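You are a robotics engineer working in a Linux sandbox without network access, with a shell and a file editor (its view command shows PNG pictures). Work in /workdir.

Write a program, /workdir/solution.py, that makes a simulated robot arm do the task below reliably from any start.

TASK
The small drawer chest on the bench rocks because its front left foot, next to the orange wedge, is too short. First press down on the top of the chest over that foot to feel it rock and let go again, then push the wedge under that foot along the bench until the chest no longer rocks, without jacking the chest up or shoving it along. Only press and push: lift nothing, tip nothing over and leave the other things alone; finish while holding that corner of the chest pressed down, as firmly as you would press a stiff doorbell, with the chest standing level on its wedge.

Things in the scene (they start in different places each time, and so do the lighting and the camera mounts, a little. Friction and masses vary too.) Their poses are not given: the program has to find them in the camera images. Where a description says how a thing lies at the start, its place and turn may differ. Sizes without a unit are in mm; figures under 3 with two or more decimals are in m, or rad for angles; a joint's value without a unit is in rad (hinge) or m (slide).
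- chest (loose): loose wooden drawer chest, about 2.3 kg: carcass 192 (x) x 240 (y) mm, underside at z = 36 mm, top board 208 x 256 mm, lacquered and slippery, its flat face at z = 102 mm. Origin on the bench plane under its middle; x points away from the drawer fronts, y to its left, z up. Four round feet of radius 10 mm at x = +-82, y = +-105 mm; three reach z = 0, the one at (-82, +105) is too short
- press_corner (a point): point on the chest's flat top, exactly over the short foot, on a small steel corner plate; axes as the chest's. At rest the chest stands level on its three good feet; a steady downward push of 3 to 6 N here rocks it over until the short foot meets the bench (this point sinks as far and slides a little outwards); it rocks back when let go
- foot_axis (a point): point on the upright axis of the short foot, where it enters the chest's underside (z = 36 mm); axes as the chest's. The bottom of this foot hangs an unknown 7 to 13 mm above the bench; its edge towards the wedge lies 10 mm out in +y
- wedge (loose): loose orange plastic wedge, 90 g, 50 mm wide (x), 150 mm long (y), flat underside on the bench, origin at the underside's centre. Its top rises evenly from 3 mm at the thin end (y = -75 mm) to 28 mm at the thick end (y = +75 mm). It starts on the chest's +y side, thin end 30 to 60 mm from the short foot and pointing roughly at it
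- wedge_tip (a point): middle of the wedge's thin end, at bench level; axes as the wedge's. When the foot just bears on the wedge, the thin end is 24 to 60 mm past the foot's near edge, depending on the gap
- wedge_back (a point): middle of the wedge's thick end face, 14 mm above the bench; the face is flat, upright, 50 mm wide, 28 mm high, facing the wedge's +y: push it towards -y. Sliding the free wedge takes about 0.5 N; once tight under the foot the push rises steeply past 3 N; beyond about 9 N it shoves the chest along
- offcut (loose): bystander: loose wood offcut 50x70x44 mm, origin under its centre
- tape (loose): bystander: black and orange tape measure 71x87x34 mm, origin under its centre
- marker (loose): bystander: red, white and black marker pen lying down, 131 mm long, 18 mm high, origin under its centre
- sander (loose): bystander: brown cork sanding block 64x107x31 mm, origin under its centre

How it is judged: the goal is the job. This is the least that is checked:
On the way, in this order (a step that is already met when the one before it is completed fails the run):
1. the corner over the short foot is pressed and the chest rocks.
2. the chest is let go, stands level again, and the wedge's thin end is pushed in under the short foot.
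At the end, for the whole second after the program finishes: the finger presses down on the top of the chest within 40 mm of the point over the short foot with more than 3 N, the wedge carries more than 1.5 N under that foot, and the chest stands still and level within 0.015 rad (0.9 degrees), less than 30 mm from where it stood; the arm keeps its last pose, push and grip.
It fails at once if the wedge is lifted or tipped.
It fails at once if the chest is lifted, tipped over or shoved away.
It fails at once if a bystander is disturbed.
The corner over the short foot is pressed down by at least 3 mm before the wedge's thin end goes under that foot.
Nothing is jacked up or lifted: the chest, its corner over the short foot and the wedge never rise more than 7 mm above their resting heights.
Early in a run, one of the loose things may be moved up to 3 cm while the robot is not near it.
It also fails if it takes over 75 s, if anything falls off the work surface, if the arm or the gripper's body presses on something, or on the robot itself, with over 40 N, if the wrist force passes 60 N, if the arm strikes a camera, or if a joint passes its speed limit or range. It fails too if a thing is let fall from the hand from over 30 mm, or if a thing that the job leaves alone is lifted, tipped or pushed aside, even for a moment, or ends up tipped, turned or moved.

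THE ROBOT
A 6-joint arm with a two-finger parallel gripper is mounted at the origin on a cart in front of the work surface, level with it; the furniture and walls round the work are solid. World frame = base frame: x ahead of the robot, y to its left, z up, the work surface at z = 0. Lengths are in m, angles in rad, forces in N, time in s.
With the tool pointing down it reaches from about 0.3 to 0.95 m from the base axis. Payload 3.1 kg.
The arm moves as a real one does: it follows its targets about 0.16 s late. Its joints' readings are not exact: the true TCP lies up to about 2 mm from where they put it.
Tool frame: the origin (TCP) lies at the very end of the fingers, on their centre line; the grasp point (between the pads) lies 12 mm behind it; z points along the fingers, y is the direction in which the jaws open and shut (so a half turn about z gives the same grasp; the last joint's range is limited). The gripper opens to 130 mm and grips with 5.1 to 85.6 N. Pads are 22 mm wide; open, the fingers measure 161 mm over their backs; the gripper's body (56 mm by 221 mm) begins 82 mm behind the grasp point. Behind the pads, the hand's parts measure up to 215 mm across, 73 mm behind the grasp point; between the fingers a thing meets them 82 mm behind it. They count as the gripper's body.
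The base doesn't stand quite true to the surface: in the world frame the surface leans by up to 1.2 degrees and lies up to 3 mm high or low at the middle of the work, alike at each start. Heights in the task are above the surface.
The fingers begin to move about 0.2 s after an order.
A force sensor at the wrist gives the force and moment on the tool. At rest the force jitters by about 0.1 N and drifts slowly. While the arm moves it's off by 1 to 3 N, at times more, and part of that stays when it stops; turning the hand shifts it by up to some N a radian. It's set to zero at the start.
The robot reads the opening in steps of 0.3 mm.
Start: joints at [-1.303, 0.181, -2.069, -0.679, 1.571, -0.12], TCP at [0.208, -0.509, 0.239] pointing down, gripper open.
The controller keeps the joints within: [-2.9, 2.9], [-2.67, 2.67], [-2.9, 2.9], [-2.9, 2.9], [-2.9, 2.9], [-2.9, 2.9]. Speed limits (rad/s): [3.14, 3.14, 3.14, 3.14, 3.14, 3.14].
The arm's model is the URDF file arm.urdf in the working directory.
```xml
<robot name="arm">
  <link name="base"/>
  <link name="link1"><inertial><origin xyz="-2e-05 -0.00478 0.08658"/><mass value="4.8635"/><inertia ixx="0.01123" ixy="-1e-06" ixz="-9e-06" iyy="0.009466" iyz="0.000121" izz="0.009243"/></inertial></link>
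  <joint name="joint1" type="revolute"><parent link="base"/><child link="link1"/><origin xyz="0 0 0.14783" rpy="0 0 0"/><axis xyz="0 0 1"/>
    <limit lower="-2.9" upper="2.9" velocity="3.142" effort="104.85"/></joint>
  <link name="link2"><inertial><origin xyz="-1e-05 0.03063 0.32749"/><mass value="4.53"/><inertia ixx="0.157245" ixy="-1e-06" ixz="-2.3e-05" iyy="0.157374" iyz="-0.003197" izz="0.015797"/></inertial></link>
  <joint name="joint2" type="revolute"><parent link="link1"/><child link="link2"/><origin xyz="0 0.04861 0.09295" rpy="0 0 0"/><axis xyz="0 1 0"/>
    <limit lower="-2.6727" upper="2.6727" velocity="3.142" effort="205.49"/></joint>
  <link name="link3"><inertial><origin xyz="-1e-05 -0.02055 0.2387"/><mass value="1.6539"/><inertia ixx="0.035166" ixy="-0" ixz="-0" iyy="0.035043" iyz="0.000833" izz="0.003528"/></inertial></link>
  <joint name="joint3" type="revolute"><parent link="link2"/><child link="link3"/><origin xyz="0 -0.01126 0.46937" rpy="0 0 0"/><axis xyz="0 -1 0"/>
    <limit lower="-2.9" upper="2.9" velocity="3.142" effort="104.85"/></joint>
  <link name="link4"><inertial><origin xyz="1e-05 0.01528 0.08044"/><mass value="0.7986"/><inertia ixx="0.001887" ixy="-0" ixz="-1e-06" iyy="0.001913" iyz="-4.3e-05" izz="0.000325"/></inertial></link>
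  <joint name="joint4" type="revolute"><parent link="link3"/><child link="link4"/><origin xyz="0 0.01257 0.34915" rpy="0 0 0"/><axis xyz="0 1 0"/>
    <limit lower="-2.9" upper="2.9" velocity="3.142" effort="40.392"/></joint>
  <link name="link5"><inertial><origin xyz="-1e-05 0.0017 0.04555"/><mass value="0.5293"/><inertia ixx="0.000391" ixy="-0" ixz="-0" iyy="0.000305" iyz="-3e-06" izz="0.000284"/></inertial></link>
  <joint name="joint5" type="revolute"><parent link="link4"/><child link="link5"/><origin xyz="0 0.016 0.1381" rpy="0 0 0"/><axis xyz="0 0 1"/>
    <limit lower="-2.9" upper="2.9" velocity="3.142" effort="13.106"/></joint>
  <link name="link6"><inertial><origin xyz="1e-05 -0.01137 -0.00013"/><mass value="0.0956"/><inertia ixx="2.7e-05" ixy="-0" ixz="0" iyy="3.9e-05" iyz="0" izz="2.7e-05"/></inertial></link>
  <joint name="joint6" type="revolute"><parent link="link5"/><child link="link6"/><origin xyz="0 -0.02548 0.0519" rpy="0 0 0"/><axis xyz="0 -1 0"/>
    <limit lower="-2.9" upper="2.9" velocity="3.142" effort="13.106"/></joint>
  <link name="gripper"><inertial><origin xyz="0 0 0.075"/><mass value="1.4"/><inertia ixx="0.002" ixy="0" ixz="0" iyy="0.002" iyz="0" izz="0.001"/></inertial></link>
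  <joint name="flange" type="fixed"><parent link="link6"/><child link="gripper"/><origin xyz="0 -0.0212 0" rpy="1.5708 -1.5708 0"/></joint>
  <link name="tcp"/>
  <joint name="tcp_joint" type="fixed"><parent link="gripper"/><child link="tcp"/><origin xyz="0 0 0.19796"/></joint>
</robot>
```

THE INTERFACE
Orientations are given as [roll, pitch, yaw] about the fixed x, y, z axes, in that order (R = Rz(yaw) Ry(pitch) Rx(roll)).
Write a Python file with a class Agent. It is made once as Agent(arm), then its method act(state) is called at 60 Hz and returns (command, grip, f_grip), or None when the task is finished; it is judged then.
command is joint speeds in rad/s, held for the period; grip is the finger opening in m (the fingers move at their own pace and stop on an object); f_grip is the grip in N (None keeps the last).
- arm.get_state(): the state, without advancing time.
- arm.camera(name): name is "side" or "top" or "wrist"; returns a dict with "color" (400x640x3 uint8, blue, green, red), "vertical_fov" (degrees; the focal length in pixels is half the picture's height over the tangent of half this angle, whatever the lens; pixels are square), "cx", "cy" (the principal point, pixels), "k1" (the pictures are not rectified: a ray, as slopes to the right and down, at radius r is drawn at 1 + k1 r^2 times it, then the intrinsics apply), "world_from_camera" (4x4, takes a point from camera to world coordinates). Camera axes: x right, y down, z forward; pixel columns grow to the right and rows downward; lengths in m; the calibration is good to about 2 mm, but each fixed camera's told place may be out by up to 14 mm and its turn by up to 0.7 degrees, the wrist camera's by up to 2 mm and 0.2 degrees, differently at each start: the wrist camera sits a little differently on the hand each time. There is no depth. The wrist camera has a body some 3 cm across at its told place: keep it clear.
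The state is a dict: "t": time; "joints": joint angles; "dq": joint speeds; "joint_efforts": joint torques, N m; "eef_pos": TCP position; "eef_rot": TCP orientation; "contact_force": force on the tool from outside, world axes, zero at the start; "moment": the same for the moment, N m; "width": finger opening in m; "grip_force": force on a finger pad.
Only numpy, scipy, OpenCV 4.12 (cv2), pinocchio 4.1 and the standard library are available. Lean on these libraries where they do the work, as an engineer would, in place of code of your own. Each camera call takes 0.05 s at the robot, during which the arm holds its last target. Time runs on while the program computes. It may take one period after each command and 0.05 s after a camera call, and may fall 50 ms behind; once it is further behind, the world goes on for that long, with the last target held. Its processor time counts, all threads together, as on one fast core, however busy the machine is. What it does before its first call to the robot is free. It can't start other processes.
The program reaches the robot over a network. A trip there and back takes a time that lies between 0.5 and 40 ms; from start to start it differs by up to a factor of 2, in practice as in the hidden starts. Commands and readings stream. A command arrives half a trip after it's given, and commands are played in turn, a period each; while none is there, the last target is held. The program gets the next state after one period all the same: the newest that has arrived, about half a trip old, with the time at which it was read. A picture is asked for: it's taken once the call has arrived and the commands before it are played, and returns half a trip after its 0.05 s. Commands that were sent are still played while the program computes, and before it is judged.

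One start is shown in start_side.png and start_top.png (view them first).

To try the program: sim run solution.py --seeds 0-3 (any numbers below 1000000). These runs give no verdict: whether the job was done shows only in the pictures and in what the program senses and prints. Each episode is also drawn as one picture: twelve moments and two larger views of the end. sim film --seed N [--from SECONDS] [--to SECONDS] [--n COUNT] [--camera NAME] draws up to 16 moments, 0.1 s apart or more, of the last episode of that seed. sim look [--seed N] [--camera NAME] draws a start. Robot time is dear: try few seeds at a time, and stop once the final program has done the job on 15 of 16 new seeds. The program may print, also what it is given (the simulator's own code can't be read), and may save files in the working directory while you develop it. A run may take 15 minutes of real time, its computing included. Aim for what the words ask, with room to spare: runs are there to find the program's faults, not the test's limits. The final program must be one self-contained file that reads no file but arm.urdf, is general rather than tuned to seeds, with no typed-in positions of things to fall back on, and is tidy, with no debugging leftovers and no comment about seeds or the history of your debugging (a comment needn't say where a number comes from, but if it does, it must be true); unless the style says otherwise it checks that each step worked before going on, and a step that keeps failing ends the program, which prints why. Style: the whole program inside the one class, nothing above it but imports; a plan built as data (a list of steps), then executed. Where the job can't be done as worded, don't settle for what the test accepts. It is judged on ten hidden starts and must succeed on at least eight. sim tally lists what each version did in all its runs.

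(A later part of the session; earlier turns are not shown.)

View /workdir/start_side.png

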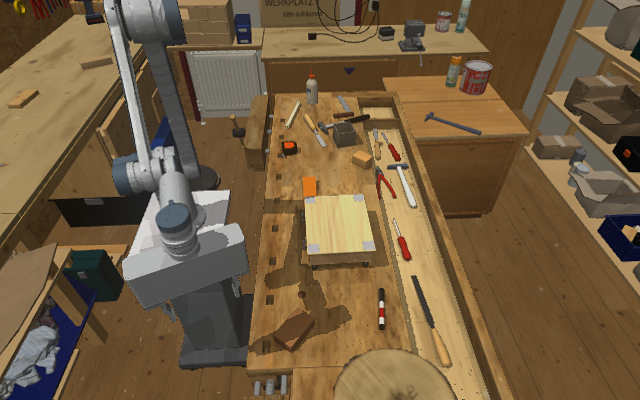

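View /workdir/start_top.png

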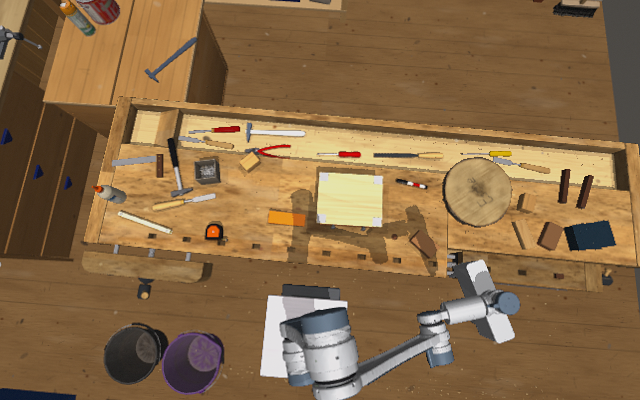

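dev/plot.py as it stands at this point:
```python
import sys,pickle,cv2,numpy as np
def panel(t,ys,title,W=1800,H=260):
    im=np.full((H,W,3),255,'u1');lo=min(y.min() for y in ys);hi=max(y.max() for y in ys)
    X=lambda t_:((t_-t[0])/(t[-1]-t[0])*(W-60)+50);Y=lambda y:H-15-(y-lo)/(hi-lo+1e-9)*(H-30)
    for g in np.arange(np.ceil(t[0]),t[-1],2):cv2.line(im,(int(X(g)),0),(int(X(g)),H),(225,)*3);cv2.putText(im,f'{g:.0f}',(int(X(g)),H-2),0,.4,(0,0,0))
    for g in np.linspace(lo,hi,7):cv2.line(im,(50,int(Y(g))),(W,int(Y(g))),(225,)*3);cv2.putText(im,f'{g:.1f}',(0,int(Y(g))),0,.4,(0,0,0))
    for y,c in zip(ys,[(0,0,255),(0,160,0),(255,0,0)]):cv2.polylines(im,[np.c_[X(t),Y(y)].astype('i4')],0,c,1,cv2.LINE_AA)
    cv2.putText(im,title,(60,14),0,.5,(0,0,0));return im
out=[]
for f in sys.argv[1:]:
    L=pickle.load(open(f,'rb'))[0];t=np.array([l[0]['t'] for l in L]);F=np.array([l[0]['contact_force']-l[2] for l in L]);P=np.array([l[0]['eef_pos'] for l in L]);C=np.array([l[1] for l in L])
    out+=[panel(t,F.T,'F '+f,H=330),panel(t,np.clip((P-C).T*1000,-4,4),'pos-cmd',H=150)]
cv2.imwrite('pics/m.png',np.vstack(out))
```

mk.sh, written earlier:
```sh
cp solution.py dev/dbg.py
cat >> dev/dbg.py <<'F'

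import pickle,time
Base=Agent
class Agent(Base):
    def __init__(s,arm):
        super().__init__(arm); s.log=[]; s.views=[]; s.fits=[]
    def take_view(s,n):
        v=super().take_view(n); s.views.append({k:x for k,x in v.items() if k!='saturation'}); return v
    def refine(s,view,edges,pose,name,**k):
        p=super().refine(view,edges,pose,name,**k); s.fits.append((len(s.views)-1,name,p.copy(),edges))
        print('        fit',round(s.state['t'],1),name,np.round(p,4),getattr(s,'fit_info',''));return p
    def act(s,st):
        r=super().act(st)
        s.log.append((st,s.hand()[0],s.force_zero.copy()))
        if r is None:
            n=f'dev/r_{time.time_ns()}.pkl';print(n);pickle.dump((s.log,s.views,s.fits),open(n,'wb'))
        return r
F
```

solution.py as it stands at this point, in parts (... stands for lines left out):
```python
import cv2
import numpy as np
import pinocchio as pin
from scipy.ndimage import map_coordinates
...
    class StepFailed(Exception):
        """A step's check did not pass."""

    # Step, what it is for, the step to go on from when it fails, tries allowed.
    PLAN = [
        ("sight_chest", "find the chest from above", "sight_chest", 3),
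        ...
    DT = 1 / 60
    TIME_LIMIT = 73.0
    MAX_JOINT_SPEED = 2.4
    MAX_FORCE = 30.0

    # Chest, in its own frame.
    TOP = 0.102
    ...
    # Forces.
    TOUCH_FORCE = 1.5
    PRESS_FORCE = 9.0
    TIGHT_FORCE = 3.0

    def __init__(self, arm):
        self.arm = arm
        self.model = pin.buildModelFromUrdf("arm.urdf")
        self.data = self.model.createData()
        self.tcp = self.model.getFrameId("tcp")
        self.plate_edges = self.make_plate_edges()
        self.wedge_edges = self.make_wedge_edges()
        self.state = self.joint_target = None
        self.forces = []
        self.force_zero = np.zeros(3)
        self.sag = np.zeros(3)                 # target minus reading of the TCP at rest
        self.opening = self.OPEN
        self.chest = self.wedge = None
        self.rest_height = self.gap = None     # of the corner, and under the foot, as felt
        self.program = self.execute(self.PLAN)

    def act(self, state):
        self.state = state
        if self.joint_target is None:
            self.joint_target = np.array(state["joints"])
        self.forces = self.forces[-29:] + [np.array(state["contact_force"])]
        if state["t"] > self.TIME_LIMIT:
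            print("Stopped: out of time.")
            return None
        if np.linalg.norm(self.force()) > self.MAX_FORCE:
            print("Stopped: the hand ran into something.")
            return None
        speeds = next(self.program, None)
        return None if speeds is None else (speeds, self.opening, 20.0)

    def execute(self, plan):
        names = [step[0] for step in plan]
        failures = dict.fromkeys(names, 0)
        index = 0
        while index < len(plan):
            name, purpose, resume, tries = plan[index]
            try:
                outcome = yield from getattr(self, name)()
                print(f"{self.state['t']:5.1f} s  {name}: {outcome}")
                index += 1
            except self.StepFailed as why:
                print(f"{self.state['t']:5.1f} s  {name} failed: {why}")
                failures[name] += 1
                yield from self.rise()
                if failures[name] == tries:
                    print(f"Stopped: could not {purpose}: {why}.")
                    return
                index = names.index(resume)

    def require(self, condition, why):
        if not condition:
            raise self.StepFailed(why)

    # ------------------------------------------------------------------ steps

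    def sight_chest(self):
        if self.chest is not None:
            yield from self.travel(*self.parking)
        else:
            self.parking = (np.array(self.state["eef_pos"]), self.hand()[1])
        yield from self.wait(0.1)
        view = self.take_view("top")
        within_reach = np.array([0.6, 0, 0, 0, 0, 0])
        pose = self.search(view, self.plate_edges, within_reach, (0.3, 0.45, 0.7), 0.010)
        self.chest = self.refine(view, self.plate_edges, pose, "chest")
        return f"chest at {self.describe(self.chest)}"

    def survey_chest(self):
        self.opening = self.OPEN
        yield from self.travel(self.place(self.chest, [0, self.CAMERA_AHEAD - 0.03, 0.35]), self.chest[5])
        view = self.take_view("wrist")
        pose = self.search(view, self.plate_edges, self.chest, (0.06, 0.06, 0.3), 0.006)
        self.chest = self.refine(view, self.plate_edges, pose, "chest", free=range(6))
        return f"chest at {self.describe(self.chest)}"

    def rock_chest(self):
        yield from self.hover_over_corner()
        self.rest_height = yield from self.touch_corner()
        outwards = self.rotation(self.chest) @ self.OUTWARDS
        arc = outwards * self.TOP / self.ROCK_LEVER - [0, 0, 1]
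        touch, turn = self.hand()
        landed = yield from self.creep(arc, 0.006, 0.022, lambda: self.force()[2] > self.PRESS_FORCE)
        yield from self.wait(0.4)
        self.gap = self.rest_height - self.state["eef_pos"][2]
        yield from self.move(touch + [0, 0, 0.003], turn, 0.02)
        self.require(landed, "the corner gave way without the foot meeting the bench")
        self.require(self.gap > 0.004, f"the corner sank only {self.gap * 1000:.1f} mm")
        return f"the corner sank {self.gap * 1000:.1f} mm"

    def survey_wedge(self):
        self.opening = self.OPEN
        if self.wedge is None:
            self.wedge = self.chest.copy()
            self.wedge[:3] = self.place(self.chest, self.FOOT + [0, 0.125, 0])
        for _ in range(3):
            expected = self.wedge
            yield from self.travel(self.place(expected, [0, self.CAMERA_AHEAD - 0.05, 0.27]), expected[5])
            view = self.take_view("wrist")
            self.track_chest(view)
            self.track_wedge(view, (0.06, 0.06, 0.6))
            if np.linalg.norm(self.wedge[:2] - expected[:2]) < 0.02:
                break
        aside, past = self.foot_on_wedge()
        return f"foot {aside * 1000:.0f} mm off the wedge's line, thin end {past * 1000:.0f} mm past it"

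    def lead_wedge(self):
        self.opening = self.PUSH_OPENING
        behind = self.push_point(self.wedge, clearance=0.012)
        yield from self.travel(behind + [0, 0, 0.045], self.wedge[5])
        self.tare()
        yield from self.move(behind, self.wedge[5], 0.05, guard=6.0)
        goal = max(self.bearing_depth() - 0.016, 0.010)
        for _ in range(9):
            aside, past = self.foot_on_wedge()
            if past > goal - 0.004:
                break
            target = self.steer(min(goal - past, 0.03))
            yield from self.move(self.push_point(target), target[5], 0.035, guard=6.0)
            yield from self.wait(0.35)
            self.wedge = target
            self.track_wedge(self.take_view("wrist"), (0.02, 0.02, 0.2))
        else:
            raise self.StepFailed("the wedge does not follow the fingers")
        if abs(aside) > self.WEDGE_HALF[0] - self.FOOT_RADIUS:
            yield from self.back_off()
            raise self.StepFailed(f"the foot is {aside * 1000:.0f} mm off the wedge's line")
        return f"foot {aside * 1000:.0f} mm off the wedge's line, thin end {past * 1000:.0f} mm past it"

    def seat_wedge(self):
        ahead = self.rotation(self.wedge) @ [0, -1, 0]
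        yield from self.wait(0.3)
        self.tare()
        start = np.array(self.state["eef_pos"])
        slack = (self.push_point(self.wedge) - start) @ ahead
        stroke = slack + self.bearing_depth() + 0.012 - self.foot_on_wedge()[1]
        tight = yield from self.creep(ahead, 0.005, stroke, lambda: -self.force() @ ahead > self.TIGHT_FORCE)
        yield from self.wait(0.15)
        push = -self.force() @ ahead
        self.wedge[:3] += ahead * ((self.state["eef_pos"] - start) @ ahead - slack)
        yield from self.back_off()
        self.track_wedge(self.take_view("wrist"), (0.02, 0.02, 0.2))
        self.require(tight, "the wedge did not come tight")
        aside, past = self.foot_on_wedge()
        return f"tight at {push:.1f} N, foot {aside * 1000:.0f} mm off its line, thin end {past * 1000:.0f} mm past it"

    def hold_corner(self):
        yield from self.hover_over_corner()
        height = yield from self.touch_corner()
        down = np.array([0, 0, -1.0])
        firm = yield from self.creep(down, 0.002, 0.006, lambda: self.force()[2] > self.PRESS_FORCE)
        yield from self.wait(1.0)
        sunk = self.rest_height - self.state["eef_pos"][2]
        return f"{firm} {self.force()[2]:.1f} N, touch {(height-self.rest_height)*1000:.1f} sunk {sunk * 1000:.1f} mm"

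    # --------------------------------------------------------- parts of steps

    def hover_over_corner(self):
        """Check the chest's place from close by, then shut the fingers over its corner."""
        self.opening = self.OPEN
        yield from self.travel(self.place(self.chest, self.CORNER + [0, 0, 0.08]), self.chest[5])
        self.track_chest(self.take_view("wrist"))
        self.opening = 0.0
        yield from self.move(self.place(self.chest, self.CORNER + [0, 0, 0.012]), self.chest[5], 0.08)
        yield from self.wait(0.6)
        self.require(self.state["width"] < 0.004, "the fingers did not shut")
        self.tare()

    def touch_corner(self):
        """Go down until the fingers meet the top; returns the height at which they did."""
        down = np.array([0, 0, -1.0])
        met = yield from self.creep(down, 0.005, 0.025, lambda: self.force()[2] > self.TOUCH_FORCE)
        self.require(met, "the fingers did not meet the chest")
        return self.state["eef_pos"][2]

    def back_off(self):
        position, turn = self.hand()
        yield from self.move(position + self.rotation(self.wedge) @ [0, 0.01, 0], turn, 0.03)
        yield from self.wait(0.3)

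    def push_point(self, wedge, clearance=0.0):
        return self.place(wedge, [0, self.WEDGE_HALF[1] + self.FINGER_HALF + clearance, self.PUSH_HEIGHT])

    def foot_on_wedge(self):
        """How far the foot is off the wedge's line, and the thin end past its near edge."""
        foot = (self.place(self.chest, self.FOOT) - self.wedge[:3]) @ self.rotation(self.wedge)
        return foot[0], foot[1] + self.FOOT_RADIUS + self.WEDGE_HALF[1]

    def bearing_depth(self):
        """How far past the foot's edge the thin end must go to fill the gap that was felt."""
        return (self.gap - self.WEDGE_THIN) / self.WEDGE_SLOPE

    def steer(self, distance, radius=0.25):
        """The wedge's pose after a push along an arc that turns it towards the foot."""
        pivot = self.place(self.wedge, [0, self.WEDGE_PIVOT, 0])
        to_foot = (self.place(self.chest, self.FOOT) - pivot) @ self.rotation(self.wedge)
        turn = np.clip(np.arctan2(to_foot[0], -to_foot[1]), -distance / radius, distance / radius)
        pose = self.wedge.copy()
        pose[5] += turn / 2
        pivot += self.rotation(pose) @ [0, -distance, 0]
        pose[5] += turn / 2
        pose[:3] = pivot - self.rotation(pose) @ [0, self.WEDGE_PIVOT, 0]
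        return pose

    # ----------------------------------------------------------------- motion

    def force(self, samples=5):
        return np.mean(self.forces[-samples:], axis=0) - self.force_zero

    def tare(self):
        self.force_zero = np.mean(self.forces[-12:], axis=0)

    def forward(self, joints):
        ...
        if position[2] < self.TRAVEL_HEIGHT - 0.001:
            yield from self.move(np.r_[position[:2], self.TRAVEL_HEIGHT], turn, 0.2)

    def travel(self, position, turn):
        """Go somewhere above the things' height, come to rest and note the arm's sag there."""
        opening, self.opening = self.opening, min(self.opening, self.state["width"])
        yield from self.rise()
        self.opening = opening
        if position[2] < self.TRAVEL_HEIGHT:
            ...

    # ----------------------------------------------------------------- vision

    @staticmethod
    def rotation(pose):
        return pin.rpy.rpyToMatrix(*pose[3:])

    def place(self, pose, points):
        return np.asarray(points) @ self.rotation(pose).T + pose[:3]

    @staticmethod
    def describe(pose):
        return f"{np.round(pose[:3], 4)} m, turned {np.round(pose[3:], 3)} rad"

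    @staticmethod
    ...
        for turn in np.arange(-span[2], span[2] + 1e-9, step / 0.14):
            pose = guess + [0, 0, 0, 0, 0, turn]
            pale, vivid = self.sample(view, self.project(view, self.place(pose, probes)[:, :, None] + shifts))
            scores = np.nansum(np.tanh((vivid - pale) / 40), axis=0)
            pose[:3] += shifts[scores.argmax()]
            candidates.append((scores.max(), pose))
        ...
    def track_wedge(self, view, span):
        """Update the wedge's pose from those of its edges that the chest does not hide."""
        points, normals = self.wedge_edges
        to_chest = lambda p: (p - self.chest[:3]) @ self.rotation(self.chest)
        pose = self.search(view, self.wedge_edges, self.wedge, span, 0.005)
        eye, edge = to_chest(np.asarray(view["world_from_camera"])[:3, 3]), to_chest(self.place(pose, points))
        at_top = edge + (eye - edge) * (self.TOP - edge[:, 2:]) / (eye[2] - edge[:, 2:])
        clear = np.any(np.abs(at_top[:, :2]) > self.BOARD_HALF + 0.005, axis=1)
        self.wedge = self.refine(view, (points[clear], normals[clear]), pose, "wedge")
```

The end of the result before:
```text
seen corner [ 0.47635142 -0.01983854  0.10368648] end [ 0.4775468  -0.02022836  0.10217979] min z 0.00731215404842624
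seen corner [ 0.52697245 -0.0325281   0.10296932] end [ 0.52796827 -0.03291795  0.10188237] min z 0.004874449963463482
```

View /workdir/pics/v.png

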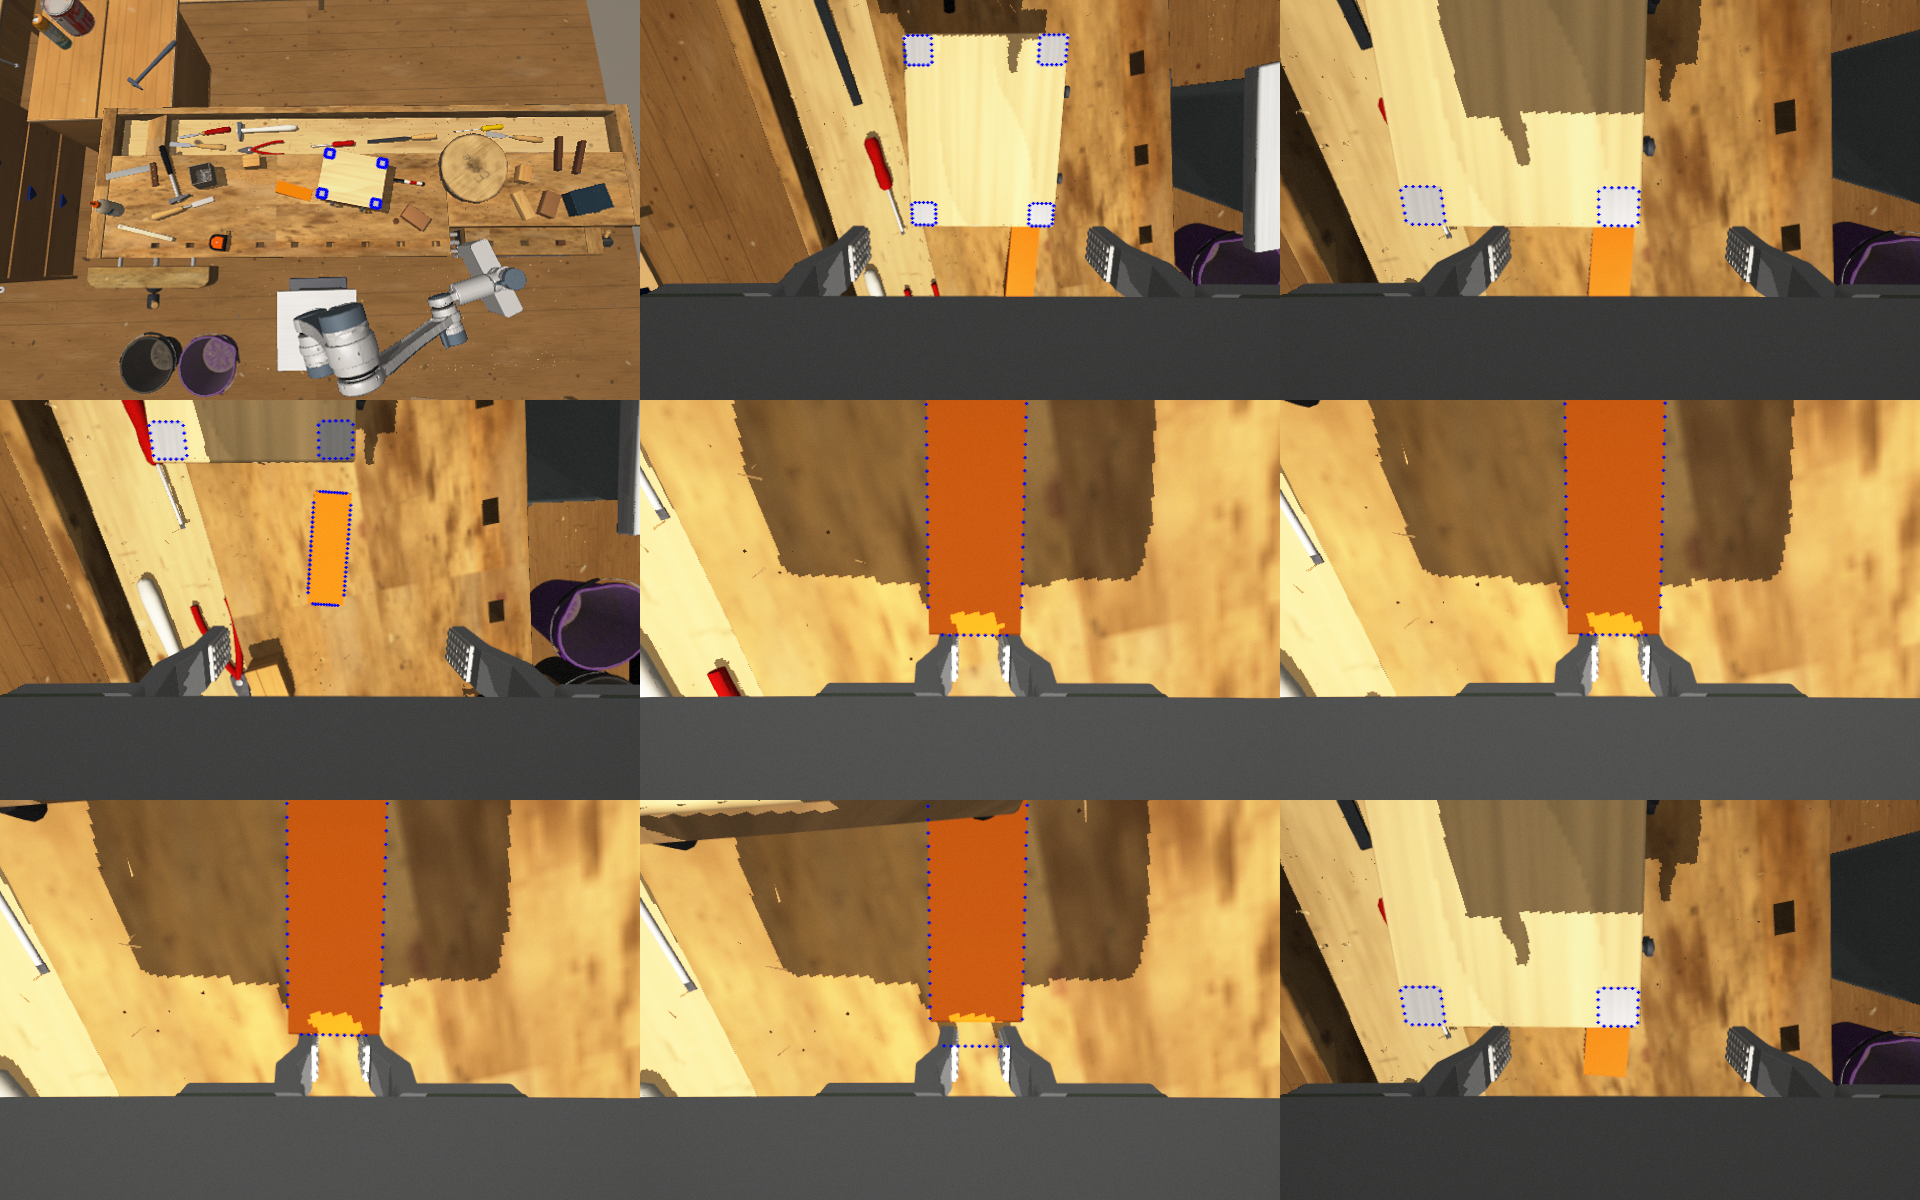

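```bash
cd /workdir; python3 - <<'E'
s=open('solution.py').read()
a=s.index('    # Step, what it is for');b=s.index('    DT = 1')
s=s[:a]+'''    # Step, what it is for, tries allowed and, when it fails, how to get clear and where to resume.
    PLAN = [
        ("sight_chest", "find the chest from above", 3, "rise", "sight_chest"),
        ("survey_chest", "measure the chest with the wrist camera", 3, "park", "sight_chest"),
        ("rock_chest", "press the corner, feel it rock and let go", 2, "rise", "survey_chest"),
        ("see_chest_level", "see the chest standing level again", 2, "rise", "survey_chest"),
        ("survey_wedge", "find the wedge", 3, "rise", "survey_wedge"),
        ("lead_wedge", "steer the thin end in under the foot", 3, "back_off", "survey_wedge"),
        ("seat_wedge", "push the wedge until it is tight", 2, "back_off", "survey_wedge"),
        ("feel_corner", "find the corner at its resting height", 1, "rise", None),
        ("hold_corner", "hold the corner down without the chest rocking", 3, "rise", "survey_wedge"),
    ]

'''+s[b:]
a=s.index('    def __init__');b=s.index('    def push_point')
s=s[:a]+'''    def __init__(self, arm):
        self.arm = arm
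        self.model = pin.buildModelFromUrdf("arm.urdf")
        self.data = self.model.createData()
        self.tcp = self.model.getFrameId("tcp")
        self.plate_edges = self.make_plate_edges()
        self.wedge_edges = self.make_wedge_edges()
        self.state = self.joint_target = self.parking = None
        self.forces = deque(maxlen=15)
        self.force_zero = np.zeros(3)
        self.sag = np.zeros(3)                 # target minus reading of the TCP at rest
        self.opening = self.OPEN
        self.chest = self.wedge = None
        self.gap = None                        # under the short foot, as felt
        self.program = self.execute(self.PLAN)

    def act(self, state):
        self.state = state
        if self.joint_target is None:
            self.joint_target = np.array(state["joints"])
            self.parking = self.hand()
        self.forces.append(np.array(state["contact_force"]))
        if state["t"] > self.TIME_LIMIT:
            print("Stopped: out of time.")
            return None
        if np.linalg.norm(self.force()) > self.MAX_FORCE:
            print("Stopped: the hand ran into something.")
            return None
        speeds = next(self.program, None)
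        return None if speeds is None else (speeds, self.opening, self.GRIP_FORCE)

    def execute(self, plan):
        names = [step[0] for step in plan]
        failures = dict.fromkeys(names, 0)
        index = 0
        while index < len(plan):
            name, purpose, tries, retreat, resume = plan[index]
            try:
                outcome = yield from getattr(self, name)()
                print(f"{self.state['t']:5.1f} s  {name}: {outcome}")
                index += 1
            except self.StepFailed as why:
                print(f"{self.state['t']:5.1f} s  {name} failed: {why}")
                failures[name] += 1
                yield from getattr(self, retreat)()
                if failures[name] == tries:
                    print(f"Stopped: could not {purpose}: {why}.")
                    return
                index = names.index(resume)

    def require(self, condition, why):
        if not condition:
            raise self.StepFailed(why)

    # ------------------------------------------------------------------ steps

    def sight_chest(self):
        yield from self.wait(0.2)
        view = self.take_view("top")
        middle_of_reach = np.array([0.6, 0, 0, 0, 0, 0])
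        pose = self.search(view, self.plate_edges, middle_of_reach, (0.3, 0.45, 0.7), 0.010)
        self.chest = self.refine(view, self.plate_edges, pose, "chest")
        return self.describe_chest()

    def survey_chest(self):
        """Fit all six degrees of freedom, which also gives the bench's height and lean."""
        above = self.place(self.chest, [0, self.CAMERA_AHEAD - 0.03, 0.35])
        yield from self.travel(above, self.chest[5], self.OPEN)
        view = self.take_view("wrist")
        pose = self.search(view, self.plate_edges, self.chest, (0.06, 0.06, 0.3), 0.006)
        pose = self.refine(view, self.plate_edges, pose, "chest", free=range(6))
        self.require(abs(pose[2]) < 0.015 and np.hypot(*pose[3:5]) < 0.05, "the chest does not look level")
        self.chest = pose
        return self.describe_chest()

    def rock_chest(self):
        """The fingers follow the corner's arc, down and outwards, so as not to drag the chest."""
        yield from self.look_at_corner()
        yield from self.touch_corner(clearance=0.009, speed=0.004)
        self.chest[2] -= self.corner_sink()
        arc = self.rotation(self.chest) @ self.OUTWARDS * self.TOP / self.ROCK_LEVER + self.DOWN
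        touch, turn = self.hand()
        landed = yield from self.creep(arc, 0.005, 0.020, lambda: self.force()[2] > self.PRESS_FORCE)
        yield from self.wait(0.4)
        self.gap = self.corner_sink()
        yield from self.move(touch - 0.002 * arc, turn, 0.012)
        self.require(landed, "the corner gave way without the foot meeting the bench")
        self.require(self.gap > 0.004, f"the corner sank only {self.gap * 1000:.1f} mm")
        return f"the corner sank {self.gap * 1000:.1f} mm"

    def see_chest_level(self):
        """A chest that stayed rocked over would show its corner some 8 mm further out."""
        before = self.place(self.chest, self.CORNER)
        yield from self.look_at_corner()
        shift = np.linalg.norm(self.place(self.chest, self.CORNER) - before)
        self.require(shift < 0.004, f"the corner is {shift * 1000:.1f} mm from where it was")
        return f"the corner is back within {shift * 1000:.1f} mm"

    def survey_wedge(self):
        """Search beside the foot, and look again if the camera was not right above the wedge."""
        if self.wedge is None:
            self.wedge = np.r_[self.place(self.chest, self.FOOT + [0, 0.125, 0]), self.chest[3:]]
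        for _ in range(2):
            expected = self.wedge
            above = self.place(expected, [0, self.CAMERA_AHEAD - 0.05, 0.27])
            yield from self.travel(above, expected[5], self.OPEN)
            view = self.take_view("wrist")
            self.track_chest(view)
            self.track_wedge(view, (0.06, 0.06, 0.6))
            if np.linalg.norm(self.wedge[:2] - expected[:2]) < 0.025:
                break
        return self.describe_wedge()

    def lead_wedge(self):
        """Push in short legs, looking after each, to a little short of where the foot will bear."""
        behind = self.push_point(self.wedge, clearance=0.012)
        yield from self.travel(behind + [0, 0, 0.045], self.wedge[5], self.PUSH_OPENING)
        self.tare()
        yield from self.move(behind, self.wedge[5], 0.04, self.GUARD_FORCE)
        goal = max(self.bearing_depth() - 0.014, 0.012)
        for _ in range(9):
            aside, past = self.foot_on_wedge()
            if past > goal - 0.005:
                self.require(abs(aside) < self.WEDGE_HALF[0] - self.FOOT_RADIUS, self.describe_wedge())
                return self.describe_wedge()
            target = self.steer(min(goal - past, 0.025))
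            off_centre = np.clip(self.within(self.wedge, self.hand()[0])[0], -0.004, 0.004)
            yield from self.move(self.push_point(target, off_centre), target[5], 0.03, self.GUARD_FORCE)
            yield from self.wait(0.35)
            self.wedge = target
            self.track_wedge(self.take_view("wrist"), (0.02, 0.02, 0.2))
        raise self.StepFailed("the wedge does not follow the fingers")

    def seat_wedge(self):
        """Creep on until the push rises, but never far past the depth that fills the gap."""
        ahead = self.rotation(self.wedge) @ [0, -1, 0]
        yield from self.wait(0.3)
        self.tare()
        start = np.array(self.state["eef_pos"])
        slack = (self.push_point(self.wedge) - start) @ ahead
        stroke = slack + self.bearing_depth() + 0.012 - self.foot_on_wedge()[1]
        yield from self.creep(ahead, 0.004, stroke, lambda: -self.force() @ ahead > self.TIGHT_FORCE)
        yield from self.wait(0.2)
        push = -self.force() @ ahead
        self.wedge[:3] += ahead * ((self.state["eef_pos"] - start) @ ahead - slack)
        yield from self.back_off()
        self.track_wedge(self.take_view("wrist"), (0.01, 0.01, 0.1))
        aside, past = self.foot_on_wedge()
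        self.require(abs(aside) < self.WEDGE_HALF[0] - self.FOOT_RADIUS / 2 and past > self.bearing_depth() - 0.015,
                     f"{self.describe_wedge()}, not the {self.bearing_depth() * 1000:.0f} mm needed")
        return f"last push {push:.1f} N, {self.describe_wedge()}"

    def feel_corner(self):
        yield from self.look_at_corner()
        yield from self.touch_corner(clearance=0.005, speed=0.002)
        sink = self.corner_sink()
        self.require(sink > -0.002, f"it is jacked up by {-sink * 1000:.1f} mm")
        return f"{-sink * 1000:+.1f} mm from its resting height"

    def hold_corner(self):
        """Servo the force to a straight downward press, then keep still and check that it lasts."""
        position, turn = self.hand()
        for _ in range(round(3.0 / self.DT)):
            position += self.FORCE_GAIN * (self.force() + self.PRESS_FORCE * self.DOWN) * self.DT
            yield self.command(position, turn)
        yield from self.wait(0.7)
        press, sink = self.force()[2], self.corner_sink()
        outcome = f"pressing with {press:.1f} N, the corner {-sink * 1000:+.1f} mm from its resting height"
        if sink > 0.001 or press < self.PRESS_FORCE - 2:
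            filled = self.WEDGE_THIN + self.WEDGE_SLOPE * self.foot_on_wedge()[1]
            self.gap = max(self.gap, filled + sink)
            raise self.StepFailed(f"it still gives: {outcome}")
        return outcome

    # --------------------------------------------------------- parts of steps

    def look_at_corner(self):
        yield from self.travel(self.place(self.chest, self.CORNER + [0, 0, 0.08]), self.chest[5], self.OPEN)
        self.track_chest(self.take_view("wrist"))

    def touch_corner(self, clearance, speed):
        """Shut the fingers just above the corner and go down until they meet it."""
        self.opening = 0.0
        yield from self.move(self.place(self.chest, self.CORNER + [0, 0, clearance]), self.chest[5], 0.07)
        yield from self.wait(0.6)
        self.require(self.state["width"] < 0.004, "the fingers did not shut")
        self.tare()
        met = yield from self.creep(self.DOWN, speed, clearance + 0.01, lambda: self.force()[2] > self.TOUCH_FORCE)
        self.require(met, "the fingers did not meet the chest")

    def corner_sink(self):
        """How far the fingertips are below the corner's resting height."""
        return self.place(self.chest, self.CORNER)[2] - self.state["eef_pos"][2]

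    def back_off(self):
        """Leave the wedge's thick end sideways: rising along it could lift the wedge."""
        position, turn = self.hand()
        yield from self.move(position + self.rotation(self.wedge) @ [0, 0.01, 0], turn, 0.03)
        yield from self.wait(0.3)

    def describe_chest(self):
        return f"chest at ({self.chest[0]:.3f}, {self.chest[1]:.3f}) m, turned {self.chest[5]:.2f} rad"

    def describe_wedge(self):
        aside, past = self.foot_on_wedge()
        return f"foot {aside * 1000:.0f} mm off the wedge's line, thin end {past * 1000:.0f} mm past it"

'''+s[b:]
def rep(x,y):
    global s
    assert s.count(x)==1,x
    s=s.replace(x,y)
rep('import cv2\n','from collections import deque\n\nimport cv2\n')
rep('''wedge, clearance=0.0):
        return self.place(wedge, [0, self.WEDGE_HALF[1] + self.FINGER_HALF + clearance, self.PUSH_HEIGHT])''','''wedge, off_centre=0.0, clearance=0.0):
        """Where the TCP is when the fingers' sides lie against the thick end."""
        return self.place(wedge, [off_centre, self.WEDGE_HALF[1] + self.FINGER_HALF + clearance, self.PUSH_HEIGHT])''')
rep("foot = (self.place(self.chest, self.FOOT) - self.wedge[:3]) @ self.rotation(self.wedge)","foot = self.within(self.wedge, self.place(self.chest, self.FOOT))")
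rep('''    def force(self, samples=5):
        return np.mean(self.forces[-samples:], axis=0) - self.force_zero''','''    def force(self):
        """The force on the tool since the last tare; the median drops single spikes."""
        return np.median(list(self.forces)[-5:], axis=0) - self.force_zero''')
rep("np.mean(self.forces[-12:], axis=0)","np.median(self.forces, axis=0)")
rep('''    def travel(self, position, turn):
        """Go somewhere above the things' height, come to rest and note the arm's sag there."""
        opening, self.opening = self.opening, min(self.opening, self.state["width"])
''','''    def park(self):
        yield from self.travel(*self.parking, self.OPEN)

    def travel(self, position, turn, opening):
        """Cross above the things' height, come to rest and note the arm's sag there."""
''')
rep('''    @staticmethod
    def describe(pose):
        return f"{np.round(pose[:3], 4)} m, turned {np.round(pose[3:], 3)} rad"
''','''    def within(self, pose, points):
        return (points - pose[:3]) @ self.rotation(pose)
''')
rep("scores = np.nansum(np.tanh((vivid - pale) / 40), axis=0)","""contrast = np.tanh((vivid - pale) / 40)
            in_view = np.sum(~np.isnan(contrast), axis=0)
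            scores = np.nansum(contrast, axis=0) / np.maximum(in_view, len(points) / 2)""")
rep('''        to_chest = lambda p: (p - self.chest[:3]) @ self.rotation(self.chest)
''','')
rep('''        eye, edge = to_chest(np.asarray(view["world_from_camera"])[:3, 3]), to_chest(self.place(pose, points))
''','''        eye = self.within(self.chest, np.asarray(view["world_from_camera"])[:3, 3])
        edge = self.within(self.chest, self.place(pose, points))
''')
rep("    MAX_FORCE = 30.0\n","    DOWN = np.array([0.0, 0.0, -1.0])\n")
rep("    TIGHT_FORCE = 3.0\n","""    TIGHT_FORCE = 3.0
    GUARD_FORCE = 6.0
    MAX_FORCE = 30.0
    GRIP_FORCE = 20.0
    FORCE_GAIN = 1.2e-4                        # m/s per N of force error
""")
open('solution.py','w').write(s)
E
sed -i "s/print('        fit',round(s.state\['t'\],1),name,np.round(p,4),getattr(s,'fit_info',''))/print('        fit',round(s.state['t'],1),name,' '.join(f'{x:.4f}' for x in p),*getattr(s,'fit_info',' ')[1:])/" dev/mk.sh
mkdir -p dev/old; mv dev/r_* dev/old; sh dev/mk.sh; sim run dev/dbg.py --seeds 3-6; python3 dev/plot.py dev/r_*.pkl
```

View /workdir/pics/m.png

```text
seed 3: ran (39.48 s, 0.34 s of it while the program computed)
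  peaks (forces smoothed over 0.04 s; joint_speed as a share of its limit): {'wrist_N': 13.36, 'joint_speed': 0.48}
  printed:
            fit 0.2 chest 0.6040 -0.0979 0.0000 0.0000 0.0000 -0.0515 80 1.0 0.15
      0.2 s  sight_chest: chest at (0.604, -0.098) m, turned -0.05 rad
            fit 3.2 chest 0.5988 -0.0913 0.0025 -0.0206 0.0170 -0.0583 80 1.0 0.15
      3.2 s  survey_chest: chest at (0.599, -0.091) m, turned -0.06 rad
            fit 4.8 chest 0.5993 -0.0911 0.0025 -0.0206 0.0170 -0.0569 40 1.0 0.1
     12.5 s  rock_chest: the corner sank 7.3 mm
            fit 14.0 chest 0.5996 -0.0904 -0.0001 -0.0206 0.0170 -0.0573 40 0.78 0.2
     14.0 s  see_chest_level: the corner is back within 0.8 mm
            fit 15.5 chest 0.6009 -0.0916 -0.0001 -0.0206 0.0170 -0.0584 40 0.92 0.27
            fit 15.5 wedge 0.5310 0.1492 -0.0034 -0.0206 0.0170 0.0150 60 1.0 0.33
     15.5 s  survey_wedge: foot -8 mm off the wedge's line, thin end -46 mm past it
            fit 20.4 wedge 0.5301 0.1235 -0.0029 -0.0206 0.0170 -0.0336 44 0.98 0.3
            fit 21.7 wedge 0.5299 0.0968 -0.0024 -0.0206 0.0170 -0.0412 44 0.98 0.27
            fit 22.4 wedge 0.5300 0.0889 -0.0022 -0.0206 0.0170 -0.0531 44 1.0 0.29
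     22.4 s  lead_wedge: foot -1 mm off the wedge's line, thin end 14 mm past it
            fit 27.9 wedge 0.5292 0.0735 -0.0019 -0.0206 0.0170 -0.0523 40 0.9 0.28
     27.9 s  seat_wedge: last push 4.8 N, foot -1 mm off the wedge's line, thin end 29 mm past it
            fit 30.2 chest 0.5995 -0.0907 -0.0001 -0.0206 0.0170 -0.0567 40 0.8 0.26
     34.4 s  feel_corner: +0.1 mm from its resting height
     38.1 s  hold_corner: pressing with 7.5 N, the corner -0.0 mm from its resting height
    dev/r_1799223402030042167.pkl
seed 4: ran (42.08 s, 0.36 s of it while the program computed)
  peaks (forces smoothed over 0.04 s; joint_speed as a share of its limit): {'wrist_N': 15.8, 'joint_speed': 0.57}
  printed:
            fit 0.2 chest 0.5108 0.0096 0.0000 0.0000 0.0000 -0.2309 80 1.0 0.17
      0.2 s  sight_chest: chest at (0.511, 0.010) m, turned -0.23 rad
            fit 3.3 chest 0.5197 0.0022 0.0000 -0.0223 0.0134 -0.2218 80 1.0 0.21
      3.3 s  survey_chest: chest at (0.520, 0.002) m, turned -0.22 rad
            fit 5.0 chest 0.5202 0.0028 0.0000 -0.0223 0.0134 -0.2202 40 1.0 0.16
     12.9 s  rock_chest: the corner sank 10.2 mm
            fit 14.4 chest 0.5204 0.0028 -0.0008 -0.0223 0.0134 -0.2203 40 1.0 0.11
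     14.4 s  see_chest_level: the corner is back within 0.3 mm
            fit 15.9 chest 0.5212 0.0029 -0.0008 -0.0223 0.0134 -0.2241 40 1.0 0.2
            fit 15.9 wedge 0.4935 0.2606 -0.0048 -0.0223 0.0134 -0.1095 60 1.0 0.07
     15.9 s  survey_wedge: foot -14 mm off the wedge's line, thin end -54 mm past it
            fit 20.9 wedge 0.4882 0.2342 -0.0043 -0.0223 0.0134 -0.1896 42 1.0 0.34
            fit 22.2 wedge 0.4841 0.2067 -0.0037 -0.0223 0.0134 -0.1996 42 1.0 0.35
            fit 23.5 wedge 0.4792 0.1794 -0.0031 -0.0223 0.0134 -0.2162 42 1.0 0.35
     23.5 s  lead_wedge: foot -2 mm off the wedge's line, thin end 27 mm past it
            fit 30.5 wedge 0.4745 0.1580 -0.0027 -0.0223 0.0134 -0.2211 40 0.9 0.38
     30.5 s  seat_wedge: last push 5.0 N, foot -2 mm off the wedge's line, thin end 49 mm past it
            fit 32.8 chest 0.5204 0.0027 -0.0008 -0.0223 0.0134 -0.2195 40 1.0 0.17
     37.0 s  feel_corner: +0.1 mm from its resting height
     40.7 s  hold_corner: pressing with 7.5 N, the corner -0.1 mm from its resting height
    dev/r_1799223404516797896.pkl
seed 5: ran (38.14 s, 0.35 s of it while the program computed)
  peaks (forces smoothed over 0.04 s; joint_speed as a share of its limit): {'wrist_N': 14.22, 'joint_speed': 0.53}
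  printed:
            fit 0.2 chest 0.5546 -0.1214 0.0000 0.0000 0.0000 -0.1617 80 1.0 0.17
      0.2 s  sight_chest: chest at (0.555, -0.121) m, turned -0.16 rad
            fit 3.0 chest 0.5529 -0.1265 0.0023 -0.0318 0.0163 -0.1568 80 1.0 0.14
      3.0 s  survey_chest: chest at (0.553, -0.127) m, turned -0.16 rad
            fit 4.7 chest 0.5537 -0.1264 0.0023 -0.0318 0.0163 -0.1560 40 1.0 0.23
     11.6 s  rock_chest: the corner sank 7.1 mm
            fit 13.1 chest 0.5537 -0.1261 0.0020 -0.0318 0.0163 -0.1574 40 1.0 0.19
     13.1 s  see_chest_level: the corner is back within 0.4 mm
            fit 14.6 chest 0.5539 -0.1267 0.0020 -0.0318 0.0163 -0.1570 40 0.88 0.2
            fit 14.6 wedge 0.5077 0.1186 -0.0040 -0.0318 0.0163 -0.2911 60 1.0 0.16
     14.6 s  survey_wedge: foot 19 mm off the wedge's line, thin end -44 mm past it
            fit 19.5 wedge 0.5051 0.0911 -0.0032 -0.0318 0.0163 -0.1891 42 1.0 0.12
            fit 20.8 wedge 0.5013 0.0638 -0.0024 -0.0318 0.0163 -0.1587 42 1.0 0.09
     20.8 s  lead_wedge: foot -0 mm off the wedge's line, thin end 10 mm past it
            fit 26.5 wedge 0.4987 0.0474 -0.0019 -0.0318 0.0163 -0.1549 40 0.9 0.13
     26.5 s  seat_wedge: last push 5.5 N, foot -0 mm off the wedge's line, thin end 27 mm past it
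            fit 28.9 chest 0.5538 -0.1261 0.0020 -0.0318 0.0163 -0.1566 40 0.95 0.17
     33.1 s  feel_corner: +0.1 mm from its resting height
     36.8 s  hold_corner: pressing with 7.5 N, the corner -0.1 mm from its resting height
    dev/r_1799223400664536360.pkl
seed 6: ran (42.46 s, 0.34 s of it while the program computed)
  peaks (forces smoothed over 0.04 s; joint_speed as a share of its limit): {'wrist_N': 13.57, 'joint_speed': 0.53}
  printed:
            fit 0.2 chest 0.5201 -0.1476 0.0000 0.0000 0.0000 -0.1168 80 1.0 0.16
      0.2 s  sight_chest: chest at (0.520, -0.148) m, turned -0.12 rad
            fit 2.9 chest 0.5152 -0.1468 0.0052 -0.0229 0.0105 -0.1259 80 1.0 0.21
      2.9 s  survey_chest: chest at (0.515, -0.147) m, turned -0.13 rad
            fit 4.5 chest 0.5157 -0.1465 0.0052 -0.0229 0.0105 -0.1249 40 1.0 0.3
     13.7 s  rock_chest: the corner sank 12.4 mm
            fit 15.2 chest 0.5162 -0.1459 0.0023 -0.0229 0.0105 -0.1255 40 0.88 0.35
     15.2 s  see_chest_level: the corner is back within 0.9 mm
            fit 16.7 chest 0.5170 -0.1473 0.0023 -0.0229 0.0105 -0.1250 40 0.9 0.25
            fit 16.7 wedge 0.4683 0.1035 -0.0021 -0.0229 0.0105 -0.0728 60 1.0 0.28
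     16.7 s  survey_wedge: foot -10 mm off the wedge's line, thin end -53 mm past it
            fit 21.6 wedge 0.4644 0.0783 -0.0015 -0.0229 0.0105 -0.1284 44 0.91 0.32
            fit 22.9 wedge 0.4617 0.0525 -0.0010 -0.0229 0.0105 -0.1348 44 0.98 0.34
            fit 24.1 wedge 0.4585 0.0267 -0.0004 -0.0229 0.0105 -0.1427 44 0.95 0.43
            fit 25.2 wedge 0.4561 0.0071 0.0000 -0.0229 0.0105 -0.1571 41 0.98 0.26
     25.2 s  lead_wedge: foot -1 mm off the wedge's line, thin end 44 mm past it
            fit 30.9 wedge 0.4536 -0.0092 0.0004 -0.0229 0.0105 -0.1544 36 0.83 0.4
     30.9 s  seat_wedge: last push 4.4 N, foot -1 mm off the wedge's line, thin end 61 mm past it
            fit 33.2 chest 0.5161 -0.1462 0.0023 -0.0229 0.0105 -0.1235 40 0.88 0.31
     37.4 s  feel_corner: +0.1 mm from its resting height
     41.1 s  hold_corner: pressing with 7.6 N, the corner -0.0 mm from its resting height
    dev/r_1799223404517415576.pkl
seed 3 drawn, picture: /workdir/pics/film_12_3.png
seed 4 drawn, picture: /workdir/pics/film_12_4.png
seed 5 drawn, picture: /workdir/pics/film_12_5.png
seed 6 drawn, picture: /workdir/pics/film_12_6.png
4 run
```

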